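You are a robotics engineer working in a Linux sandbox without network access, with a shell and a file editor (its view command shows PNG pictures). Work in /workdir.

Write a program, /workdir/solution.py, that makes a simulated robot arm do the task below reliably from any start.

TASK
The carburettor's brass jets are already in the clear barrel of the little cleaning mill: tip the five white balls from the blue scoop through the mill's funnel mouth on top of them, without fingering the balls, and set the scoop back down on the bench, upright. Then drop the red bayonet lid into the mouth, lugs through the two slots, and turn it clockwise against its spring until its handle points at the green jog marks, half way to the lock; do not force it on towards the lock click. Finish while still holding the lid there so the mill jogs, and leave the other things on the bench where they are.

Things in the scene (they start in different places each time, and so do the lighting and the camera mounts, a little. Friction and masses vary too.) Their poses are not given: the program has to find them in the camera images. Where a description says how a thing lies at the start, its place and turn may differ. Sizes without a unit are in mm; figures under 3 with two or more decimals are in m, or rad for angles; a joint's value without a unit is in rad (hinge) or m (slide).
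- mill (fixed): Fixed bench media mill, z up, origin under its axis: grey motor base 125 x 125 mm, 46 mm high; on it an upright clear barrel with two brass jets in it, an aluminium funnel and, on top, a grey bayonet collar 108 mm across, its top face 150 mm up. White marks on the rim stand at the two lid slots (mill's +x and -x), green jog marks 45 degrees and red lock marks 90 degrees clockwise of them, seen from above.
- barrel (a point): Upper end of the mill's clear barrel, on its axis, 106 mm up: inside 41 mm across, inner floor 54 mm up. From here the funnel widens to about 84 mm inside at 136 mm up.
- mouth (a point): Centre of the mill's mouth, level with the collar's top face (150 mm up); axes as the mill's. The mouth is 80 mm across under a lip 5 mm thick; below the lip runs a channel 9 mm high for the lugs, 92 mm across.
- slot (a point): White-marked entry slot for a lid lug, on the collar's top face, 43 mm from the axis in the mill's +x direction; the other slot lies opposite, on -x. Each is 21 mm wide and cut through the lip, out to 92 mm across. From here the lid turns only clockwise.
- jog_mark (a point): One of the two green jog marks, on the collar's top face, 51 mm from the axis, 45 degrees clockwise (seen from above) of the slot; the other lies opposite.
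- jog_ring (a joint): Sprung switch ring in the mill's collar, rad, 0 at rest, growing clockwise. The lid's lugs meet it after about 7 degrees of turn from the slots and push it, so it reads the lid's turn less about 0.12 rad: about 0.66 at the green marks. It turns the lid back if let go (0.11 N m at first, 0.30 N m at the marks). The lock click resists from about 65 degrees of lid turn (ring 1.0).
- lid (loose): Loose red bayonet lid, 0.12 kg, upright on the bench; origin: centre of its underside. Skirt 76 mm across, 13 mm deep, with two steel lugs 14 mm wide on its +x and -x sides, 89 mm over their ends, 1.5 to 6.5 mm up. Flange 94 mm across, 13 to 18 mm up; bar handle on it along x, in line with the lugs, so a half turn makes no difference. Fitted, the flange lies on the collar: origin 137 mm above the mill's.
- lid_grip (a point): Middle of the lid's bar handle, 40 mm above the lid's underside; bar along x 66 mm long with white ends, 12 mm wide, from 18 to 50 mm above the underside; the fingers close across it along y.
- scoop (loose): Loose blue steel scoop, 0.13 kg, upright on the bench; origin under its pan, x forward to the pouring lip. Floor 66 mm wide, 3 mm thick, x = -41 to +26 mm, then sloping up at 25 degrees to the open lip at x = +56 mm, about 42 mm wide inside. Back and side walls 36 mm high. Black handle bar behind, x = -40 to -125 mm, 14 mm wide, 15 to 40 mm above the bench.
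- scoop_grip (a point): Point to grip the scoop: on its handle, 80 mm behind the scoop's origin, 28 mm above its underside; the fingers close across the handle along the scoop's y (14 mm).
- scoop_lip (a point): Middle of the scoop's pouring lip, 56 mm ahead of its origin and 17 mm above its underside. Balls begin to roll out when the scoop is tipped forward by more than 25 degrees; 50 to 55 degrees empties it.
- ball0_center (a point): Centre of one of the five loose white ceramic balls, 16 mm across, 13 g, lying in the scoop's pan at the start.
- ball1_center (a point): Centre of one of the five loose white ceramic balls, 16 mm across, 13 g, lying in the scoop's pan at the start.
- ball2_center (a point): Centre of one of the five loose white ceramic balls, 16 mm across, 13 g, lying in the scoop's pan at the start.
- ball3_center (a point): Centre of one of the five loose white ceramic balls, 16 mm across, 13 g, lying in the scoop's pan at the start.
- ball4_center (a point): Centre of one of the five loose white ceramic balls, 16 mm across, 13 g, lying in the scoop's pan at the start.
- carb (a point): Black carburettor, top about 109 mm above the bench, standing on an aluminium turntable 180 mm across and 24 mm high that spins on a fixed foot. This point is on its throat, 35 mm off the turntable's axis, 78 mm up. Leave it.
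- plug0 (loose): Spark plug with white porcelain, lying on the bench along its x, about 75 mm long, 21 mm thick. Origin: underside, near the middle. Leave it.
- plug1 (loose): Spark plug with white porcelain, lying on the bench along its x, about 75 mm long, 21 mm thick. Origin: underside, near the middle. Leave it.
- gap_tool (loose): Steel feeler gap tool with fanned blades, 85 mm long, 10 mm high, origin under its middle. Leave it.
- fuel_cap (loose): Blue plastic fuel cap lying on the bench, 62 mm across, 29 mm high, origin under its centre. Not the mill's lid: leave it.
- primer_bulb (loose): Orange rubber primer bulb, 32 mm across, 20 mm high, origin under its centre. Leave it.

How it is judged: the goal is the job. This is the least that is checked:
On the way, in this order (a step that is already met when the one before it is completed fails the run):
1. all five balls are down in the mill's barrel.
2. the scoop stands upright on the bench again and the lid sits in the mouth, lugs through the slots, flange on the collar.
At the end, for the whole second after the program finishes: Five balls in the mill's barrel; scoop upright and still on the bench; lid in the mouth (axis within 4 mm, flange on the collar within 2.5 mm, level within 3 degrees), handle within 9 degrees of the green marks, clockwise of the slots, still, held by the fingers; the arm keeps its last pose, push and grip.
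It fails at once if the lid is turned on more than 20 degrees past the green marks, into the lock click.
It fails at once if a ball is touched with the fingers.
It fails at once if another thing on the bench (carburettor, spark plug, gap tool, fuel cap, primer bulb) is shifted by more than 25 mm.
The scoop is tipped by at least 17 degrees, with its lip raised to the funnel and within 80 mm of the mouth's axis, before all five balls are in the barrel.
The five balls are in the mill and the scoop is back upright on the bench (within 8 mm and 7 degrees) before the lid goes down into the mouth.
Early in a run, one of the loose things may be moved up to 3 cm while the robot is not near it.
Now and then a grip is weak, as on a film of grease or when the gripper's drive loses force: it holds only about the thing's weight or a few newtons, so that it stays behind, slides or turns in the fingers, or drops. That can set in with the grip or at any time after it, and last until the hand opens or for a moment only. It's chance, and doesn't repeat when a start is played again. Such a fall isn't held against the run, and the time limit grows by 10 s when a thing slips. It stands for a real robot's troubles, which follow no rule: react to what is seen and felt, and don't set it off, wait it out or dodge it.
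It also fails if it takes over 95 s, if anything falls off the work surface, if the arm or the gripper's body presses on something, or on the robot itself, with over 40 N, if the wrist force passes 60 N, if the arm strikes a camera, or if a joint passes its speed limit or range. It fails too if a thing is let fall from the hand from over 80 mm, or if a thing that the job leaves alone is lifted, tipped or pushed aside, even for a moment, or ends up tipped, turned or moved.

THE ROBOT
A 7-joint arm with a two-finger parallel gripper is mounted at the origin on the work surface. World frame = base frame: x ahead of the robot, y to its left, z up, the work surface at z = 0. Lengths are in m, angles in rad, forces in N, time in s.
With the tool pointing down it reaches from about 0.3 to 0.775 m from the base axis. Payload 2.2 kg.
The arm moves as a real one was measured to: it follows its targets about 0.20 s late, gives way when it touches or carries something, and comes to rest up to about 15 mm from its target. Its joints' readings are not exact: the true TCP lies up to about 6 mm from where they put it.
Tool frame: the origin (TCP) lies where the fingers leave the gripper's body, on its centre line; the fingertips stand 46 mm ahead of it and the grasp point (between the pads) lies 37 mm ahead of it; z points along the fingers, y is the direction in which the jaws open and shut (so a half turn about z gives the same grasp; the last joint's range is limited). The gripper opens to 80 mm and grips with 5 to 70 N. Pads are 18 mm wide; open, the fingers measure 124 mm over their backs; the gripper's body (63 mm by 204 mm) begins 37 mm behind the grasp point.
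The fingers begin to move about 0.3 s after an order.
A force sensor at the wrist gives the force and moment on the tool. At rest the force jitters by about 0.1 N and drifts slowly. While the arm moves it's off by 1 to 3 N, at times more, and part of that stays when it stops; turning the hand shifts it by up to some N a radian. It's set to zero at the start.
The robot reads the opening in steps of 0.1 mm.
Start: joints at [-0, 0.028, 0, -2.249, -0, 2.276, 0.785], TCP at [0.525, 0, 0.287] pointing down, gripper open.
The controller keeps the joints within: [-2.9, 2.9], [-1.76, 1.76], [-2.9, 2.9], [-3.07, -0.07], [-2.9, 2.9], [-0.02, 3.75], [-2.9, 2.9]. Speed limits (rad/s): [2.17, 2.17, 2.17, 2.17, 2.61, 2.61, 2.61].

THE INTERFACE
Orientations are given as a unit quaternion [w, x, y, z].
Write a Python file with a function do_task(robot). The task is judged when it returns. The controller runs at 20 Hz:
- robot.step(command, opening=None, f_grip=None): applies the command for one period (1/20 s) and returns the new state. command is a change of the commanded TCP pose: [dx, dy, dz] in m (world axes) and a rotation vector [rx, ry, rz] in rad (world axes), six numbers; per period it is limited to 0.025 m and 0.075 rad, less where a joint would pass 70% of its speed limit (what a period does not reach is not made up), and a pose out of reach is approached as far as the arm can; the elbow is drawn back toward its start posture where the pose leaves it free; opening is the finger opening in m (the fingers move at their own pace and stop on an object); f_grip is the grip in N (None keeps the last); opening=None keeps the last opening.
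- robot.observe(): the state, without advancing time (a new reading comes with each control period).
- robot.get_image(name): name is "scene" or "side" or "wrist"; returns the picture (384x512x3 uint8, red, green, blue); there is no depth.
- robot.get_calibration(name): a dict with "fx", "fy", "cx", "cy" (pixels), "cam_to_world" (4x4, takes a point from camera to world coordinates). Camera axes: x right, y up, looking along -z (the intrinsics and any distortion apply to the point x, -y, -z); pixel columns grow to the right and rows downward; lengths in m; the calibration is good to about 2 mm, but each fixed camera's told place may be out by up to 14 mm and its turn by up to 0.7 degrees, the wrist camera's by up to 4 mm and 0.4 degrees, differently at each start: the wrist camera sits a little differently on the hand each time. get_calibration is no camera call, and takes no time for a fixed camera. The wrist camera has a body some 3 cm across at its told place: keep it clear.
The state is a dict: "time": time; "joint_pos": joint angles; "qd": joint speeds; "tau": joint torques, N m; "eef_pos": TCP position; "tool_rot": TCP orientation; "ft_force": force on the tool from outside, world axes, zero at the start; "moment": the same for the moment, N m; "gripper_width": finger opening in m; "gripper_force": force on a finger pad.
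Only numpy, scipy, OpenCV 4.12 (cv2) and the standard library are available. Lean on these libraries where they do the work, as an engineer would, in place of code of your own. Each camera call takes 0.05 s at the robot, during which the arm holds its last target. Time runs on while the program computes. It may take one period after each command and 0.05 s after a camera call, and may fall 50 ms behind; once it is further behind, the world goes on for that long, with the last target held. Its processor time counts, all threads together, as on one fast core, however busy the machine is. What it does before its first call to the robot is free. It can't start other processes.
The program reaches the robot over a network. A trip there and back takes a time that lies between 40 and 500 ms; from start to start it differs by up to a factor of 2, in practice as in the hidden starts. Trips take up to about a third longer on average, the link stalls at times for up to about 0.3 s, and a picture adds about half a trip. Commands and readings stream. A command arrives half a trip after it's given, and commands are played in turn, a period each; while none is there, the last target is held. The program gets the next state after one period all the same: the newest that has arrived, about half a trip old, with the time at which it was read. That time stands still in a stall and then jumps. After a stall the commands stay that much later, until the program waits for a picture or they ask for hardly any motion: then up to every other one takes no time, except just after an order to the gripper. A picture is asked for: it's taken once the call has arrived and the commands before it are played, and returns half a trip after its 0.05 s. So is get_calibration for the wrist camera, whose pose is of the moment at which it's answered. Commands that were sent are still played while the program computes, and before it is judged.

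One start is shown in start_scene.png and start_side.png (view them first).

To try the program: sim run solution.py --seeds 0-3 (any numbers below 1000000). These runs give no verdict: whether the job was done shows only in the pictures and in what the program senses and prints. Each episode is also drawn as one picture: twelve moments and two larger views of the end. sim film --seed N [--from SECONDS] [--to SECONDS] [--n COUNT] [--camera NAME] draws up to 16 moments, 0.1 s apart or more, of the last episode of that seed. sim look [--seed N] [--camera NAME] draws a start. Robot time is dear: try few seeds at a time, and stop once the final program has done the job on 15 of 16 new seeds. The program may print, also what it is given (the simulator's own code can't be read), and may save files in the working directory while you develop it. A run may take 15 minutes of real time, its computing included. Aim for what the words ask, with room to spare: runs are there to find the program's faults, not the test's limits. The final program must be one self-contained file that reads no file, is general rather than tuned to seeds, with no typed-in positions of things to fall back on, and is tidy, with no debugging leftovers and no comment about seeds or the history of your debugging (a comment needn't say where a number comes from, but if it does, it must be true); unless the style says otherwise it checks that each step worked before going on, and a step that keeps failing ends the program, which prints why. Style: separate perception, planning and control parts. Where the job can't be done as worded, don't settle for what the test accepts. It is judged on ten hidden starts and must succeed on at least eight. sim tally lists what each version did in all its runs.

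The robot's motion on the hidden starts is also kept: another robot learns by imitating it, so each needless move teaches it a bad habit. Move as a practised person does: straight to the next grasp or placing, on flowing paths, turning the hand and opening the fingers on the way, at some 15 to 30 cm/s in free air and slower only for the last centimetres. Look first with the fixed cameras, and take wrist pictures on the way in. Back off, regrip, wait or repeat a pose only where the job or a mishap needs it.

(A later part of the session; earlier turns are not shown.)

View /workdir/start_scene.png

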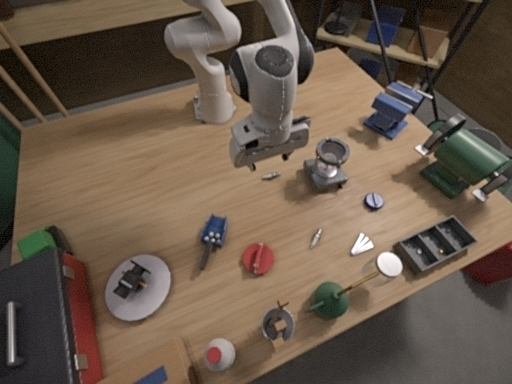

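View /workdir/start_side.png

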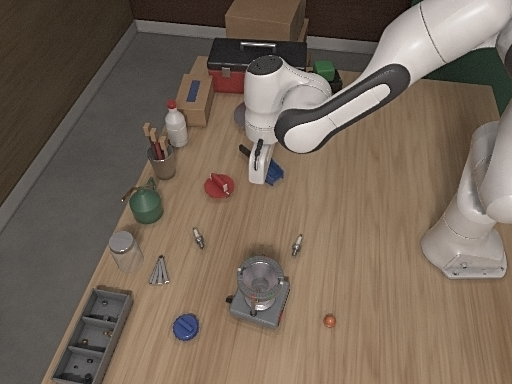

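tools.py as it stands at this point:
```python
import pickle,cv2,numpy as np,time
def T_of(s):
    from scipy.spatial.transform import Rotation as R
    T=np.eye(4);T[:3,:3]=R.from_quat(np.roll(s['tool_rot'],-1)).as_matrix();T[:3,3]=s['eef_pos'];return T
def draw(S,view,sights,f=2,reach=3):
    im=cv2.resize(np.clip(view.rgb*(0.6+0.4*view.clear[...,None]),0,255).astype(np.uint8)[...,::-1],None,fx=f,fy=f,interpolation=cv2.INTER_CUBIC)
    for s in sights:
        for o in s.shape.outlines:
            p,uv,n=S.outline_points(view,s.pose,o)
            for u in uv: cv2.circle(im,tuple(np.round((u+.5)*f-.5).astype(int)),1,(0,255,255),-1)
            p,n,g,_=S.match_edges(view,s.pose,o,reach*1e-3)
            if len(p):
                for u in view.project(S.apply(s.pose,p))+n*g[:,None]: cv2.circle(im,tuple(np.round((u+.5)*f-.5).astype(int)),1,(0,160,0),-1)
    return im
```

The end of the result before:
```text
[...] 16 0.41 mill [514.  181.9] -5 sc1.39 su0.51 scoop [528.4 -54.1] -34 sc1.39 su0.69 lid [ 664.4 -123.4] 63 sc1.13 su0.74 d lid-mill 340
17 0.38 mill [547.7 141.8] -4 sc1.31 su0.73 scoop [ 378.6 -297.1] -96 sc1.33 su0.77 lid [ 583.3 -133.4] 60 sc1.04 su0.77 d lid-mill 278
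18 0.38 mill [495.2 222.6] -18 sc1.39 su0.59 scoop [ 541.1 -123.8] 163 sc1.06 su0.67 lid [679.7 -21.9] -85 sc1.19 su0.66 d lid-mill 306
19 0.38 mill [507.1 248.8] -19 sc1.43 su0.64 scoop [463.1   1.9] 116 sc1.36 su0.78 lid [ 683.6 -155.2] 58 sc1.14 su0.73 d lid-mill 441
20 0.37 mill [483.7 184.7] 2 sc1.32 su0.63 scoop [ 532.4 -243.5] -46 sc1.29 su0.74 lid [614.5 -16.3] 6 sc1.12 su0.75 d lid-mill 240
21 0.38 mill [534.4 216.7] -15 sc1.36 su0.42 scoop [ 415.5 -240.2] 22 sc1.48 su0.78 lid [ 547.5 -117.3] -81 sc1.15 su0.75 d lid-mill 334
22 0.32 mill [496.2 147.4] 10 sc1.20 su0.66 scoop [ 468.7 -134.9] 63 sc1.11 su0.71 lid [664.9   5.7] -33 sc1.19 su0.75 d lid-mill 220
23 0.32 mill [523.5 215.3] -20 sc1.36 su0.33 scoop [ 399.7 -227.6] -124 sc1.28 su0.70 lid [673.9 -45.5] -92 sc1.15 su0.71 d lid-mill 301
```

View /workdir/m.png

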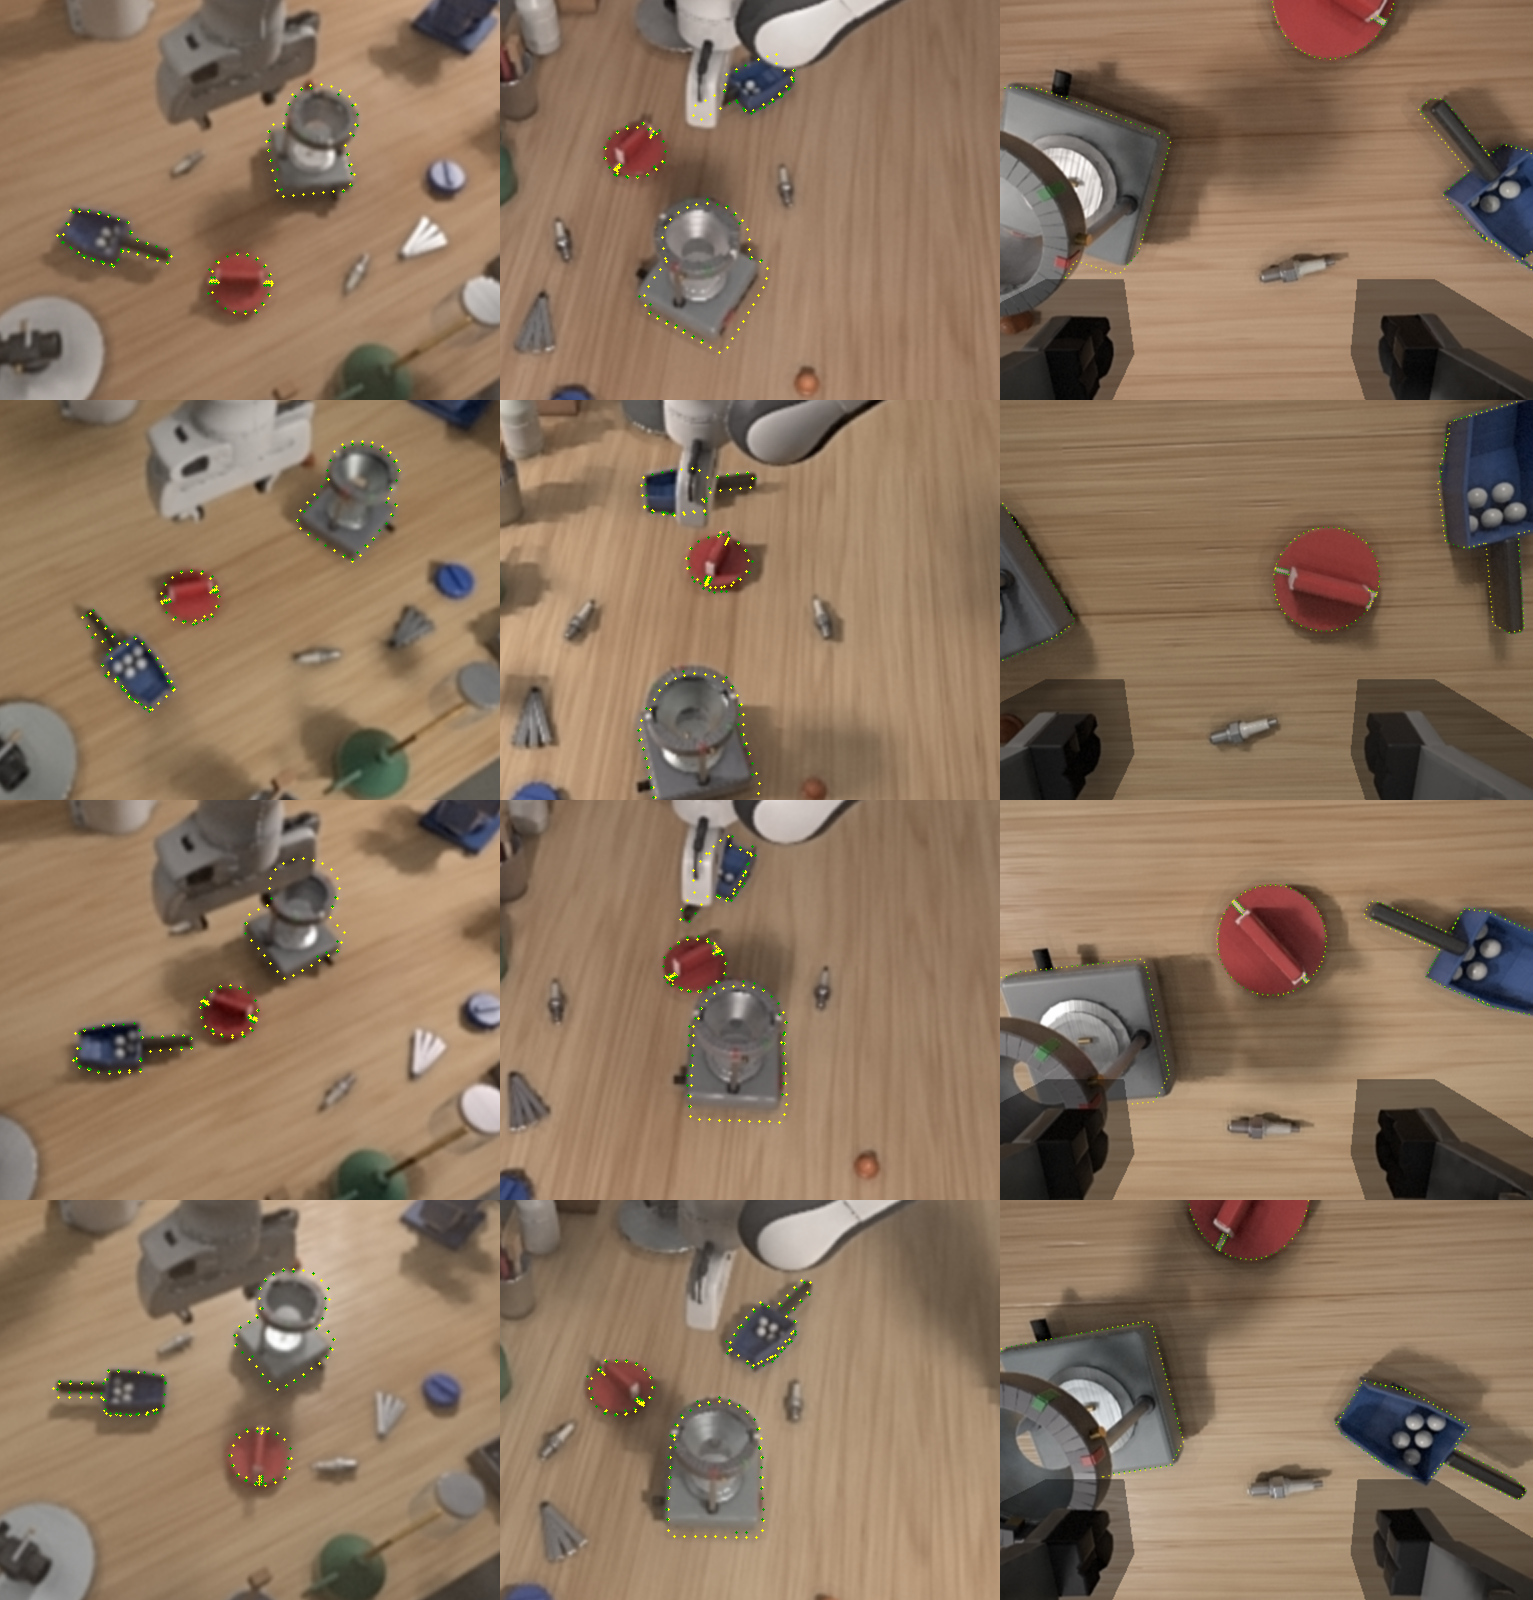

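```bash
cd /workdir; cat > t2.py <<'E'
from tools import *; import S
np.set_printoptions(precision=1,suppress=True,linewidth=200)
out=[]
for f,g in [('886376',(.5165,.158,-21)),('873988',(.506,.258,22)),('856333',(.482,.159,-17))]:
    P=pickle.load(open(f'data/p{f}.pkl','rb'))['shots']
    V=[S.View(p[1],p[2],p[2]['cam_to_world']) for p in P]
    for v,p in zip(V,P):
        if p[0]=='wrist': v.wood=V[2].wood
    T,sc=S.search_near(S.COLLAR,[V[3]],S.upright((g[0],g[1],0),g[2]*S.DEG),.016,.002,np.arange(-8,9,2)*S.DEG)
    s=S.Sighting(S.COLLAR,T,S.spread((10,10,5),(.3,.3,10))); S.fit([s],[V[3]],(4,3,2,1.5))
    print(sc,s.pose[:3,3]*1e3,S.yaw_of(s.pose)/S.DEG,s.support)
    for o in S.COLLAR.outlines:
        p,n,gp,t=S.match_edges(V[3],s.pose,o,.0015); print(o.cue,len(p),t,gp.mean().round(2),gp.std().round(2))
    m=S.Sighting(S.MILL,s.pose,None)
    a=draw(S,V[3],[s],3,1.5)[0:850,0:1150]
    if f=='886376': a=a[:750,400:1150]
    elif f=='873988': a=a[100:850,:750]
    else: a=draw(S,V[3],[s],3,1.5)[130:880,400:1150]
    out.append(np.hstack([a,draw(S,V[2],[m],3)[150:900,:520] ,draw(S,V[4],[m],3)[200:950,:420]]))
cv2.imwrite('m.png',np.vstack(out[::2]))
E
python3 t2.py
```

View /workdir/m.png

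```text
1.9879264533519745 [527.8 155.4   5.1] -20.315739248813184 0.862453531598513
white 49 52 -0.46 0.56
green 50 51 -0.14 0.83
red 48 52 -0.25 0.65
cold 106 114 -0.19 0.87
2.564852297306061 [512.7 253.8   2.8] 22.899662612177064 0.8378378378378378
white 48 50 -0.37 0.8
green 50 50 -0.0 0.72
red 39 50 -0.49 0.79
cold 67 72 0.09 0.91
2.5530248028226197 [489.6 157.9   2.6] -17.154710493674003 0.863013698630137
white 45 47 -0.42 0.7
green 45 46 0.04 0.75
red 42 46 -0.36 0.87
cold 75 80 -0.19 0.78
```

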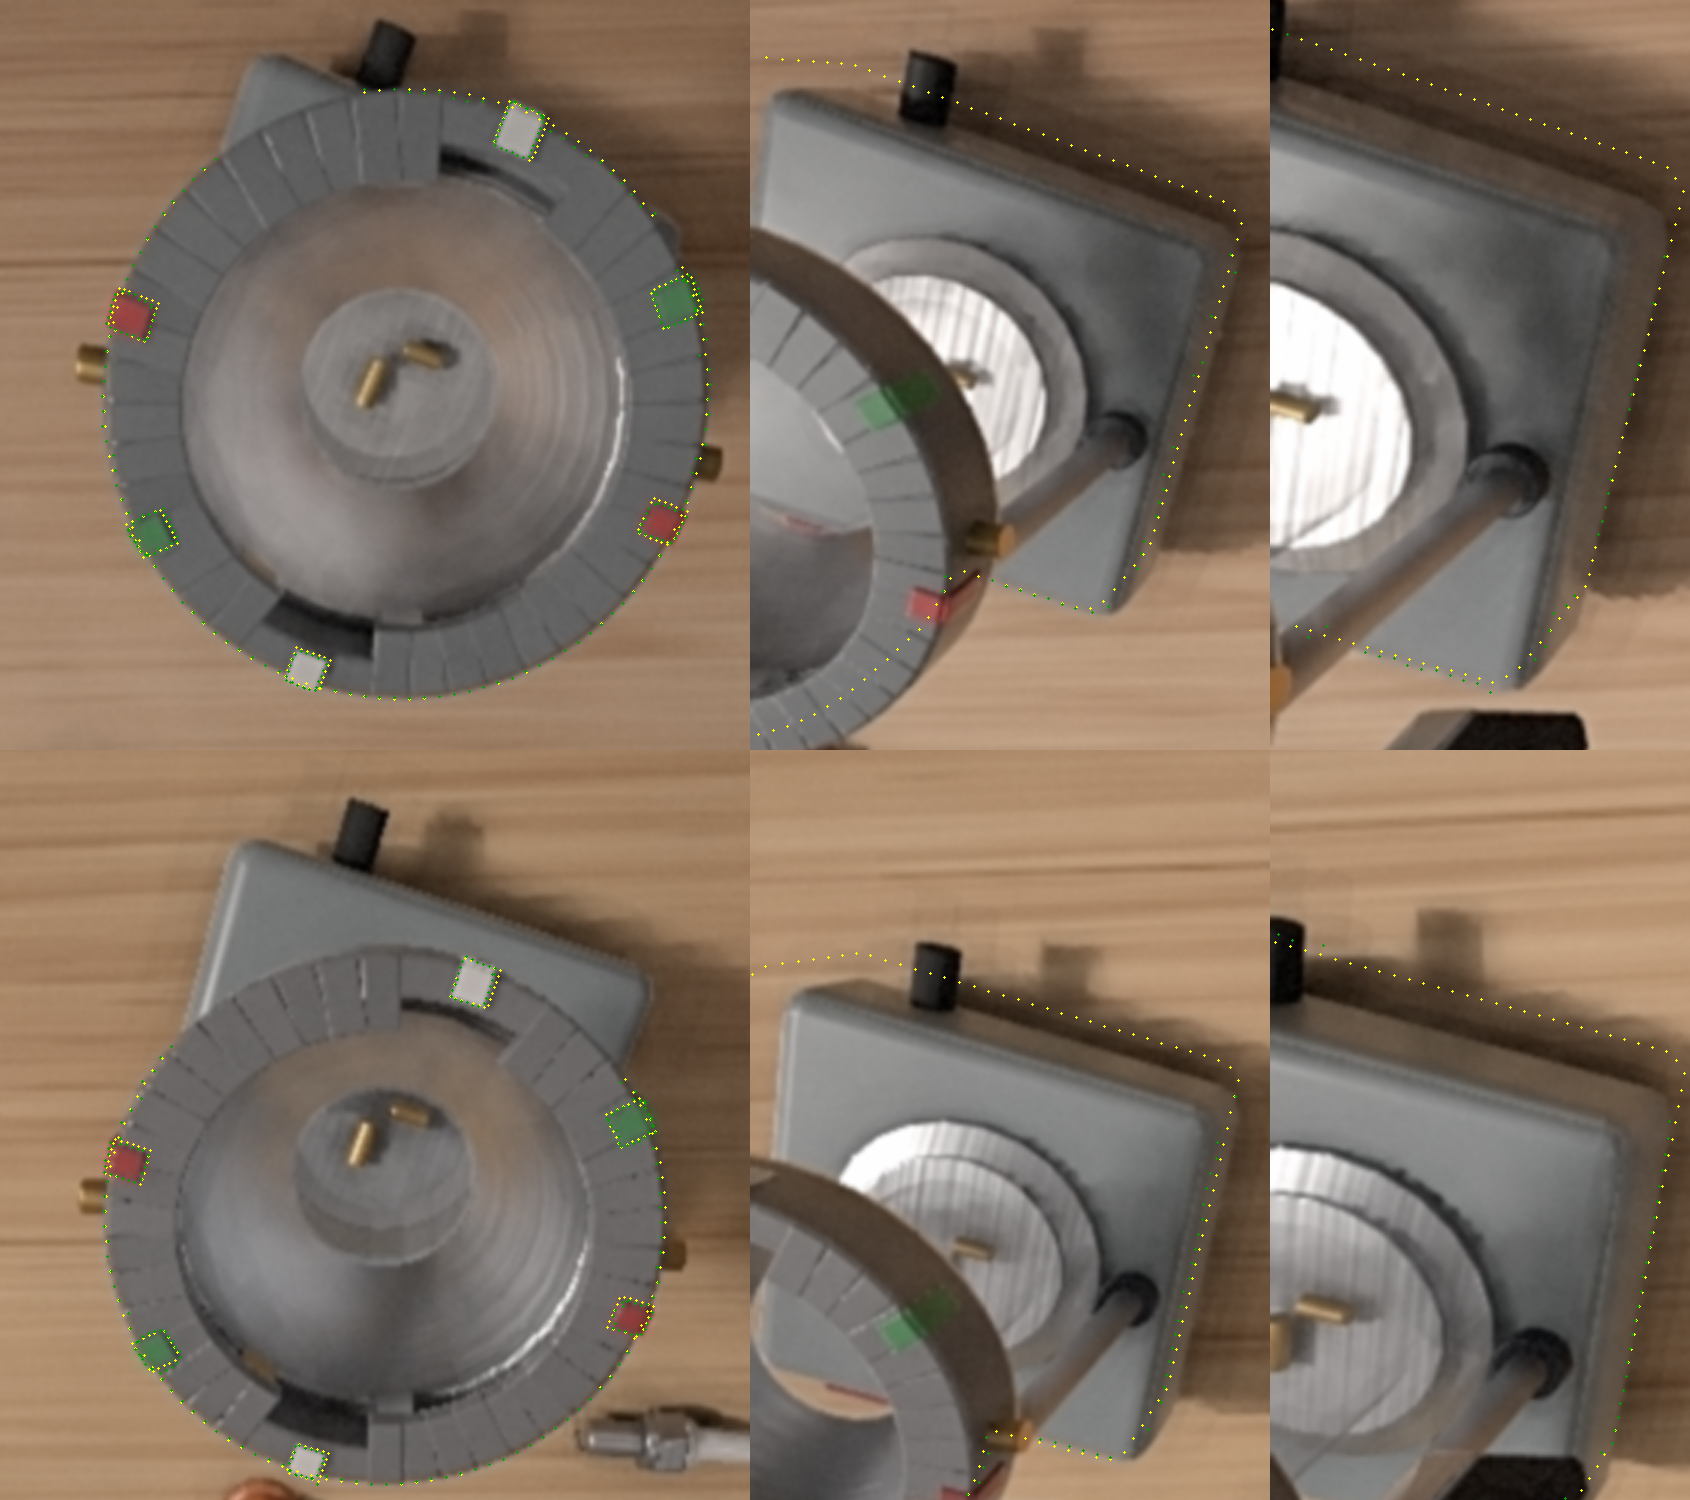

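```bash
cd /workdir; cat > t3.py <<'E'
from tools import *; import S
def rect(v,T,z,half=.08,f=3):
    a=np.arange(-half,half,.001/f); X,Y=np.meshgrid(a,-a)
    im=v.sample(v.rgb,v.project(S.apply(T,np.dstack([X,Y,np.full_like(X,z)])))).astype(np.uint8)[...,::-1].copy()
    for k in range(-70,71,10):
        p=int((k*1e-3+half)*1000*f); c=(0,255,255) if k%50==0 else (255,255,0)
        im[p,::6]=c; im[::6,p]=c
    return im
rows=[]
for f,g in [('886376',(.5165,.158,-21)),('856333',(.482,.159,-17))]:
    P=pickle.load(open(f'data/p{f}.pkl','rb'))['shots']
    V=[S.View(p[1],p[2],p[2]['cam_to_world']) for p in P]
    T,sc=S.search_near(S.COLLAR,[V[3]],S.upright((g[0],g[1],0),g[2]*S.DEG),.016,.002,np.arange(-8,9,2)*S.DEG)
    s=S.Sighting(S.COLLAR,T,S.spread((10,10,5),(.3,.3,10))); S.fit([s],[V[3]],(4,3,2,1.5))
    rows.append(np.hstack([rect(V[2],s.pose,.046),rect(V[3],s.pose,.046),rect(V[3],s.pose,.15)]))
r=[]
for i in [19,15,16]:
    D=pickle.load(open(f'data/start{i}.pkl','rb'))
    V=[S.View(D[n][0],D[n][1],D[n][1]['cam_to_world']) for n in ['scene','side','wrist']]
    sg=S.survey(V[:2],V[2]); s=S.Sighting(S.SCOOP,sg[1].pose,S.spread((10,10,3),(.3,.3,10))); S.fit([s],[V[2]],(4,3,2,1.5)); print(s.pose[:3,3],s.support)
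    c=V[2].project(S.apply(s.pose,np.array([[-.03,0,.02]])))[0]*3; x,y=(c-240).astype(int).clip(0)
    r.append(draw(S,V[2],[s],3,2)[y:y+480,x:x+480])
rows.append(np.hstack(r))
cv2.imwrite('m.png',np.vstack(rows))
E
python3 t3.py
```

View /workdir/m.png

```text
[ 0.46271697  0.00144316 -0.00111109] 0.7983193277310925
[ 5.36705227e-01  2.72503701e-02 -1.85556387e-04] 0.664
[ 0.52796819 -0.05388877  0.00197522] 0.6491228070175439
```

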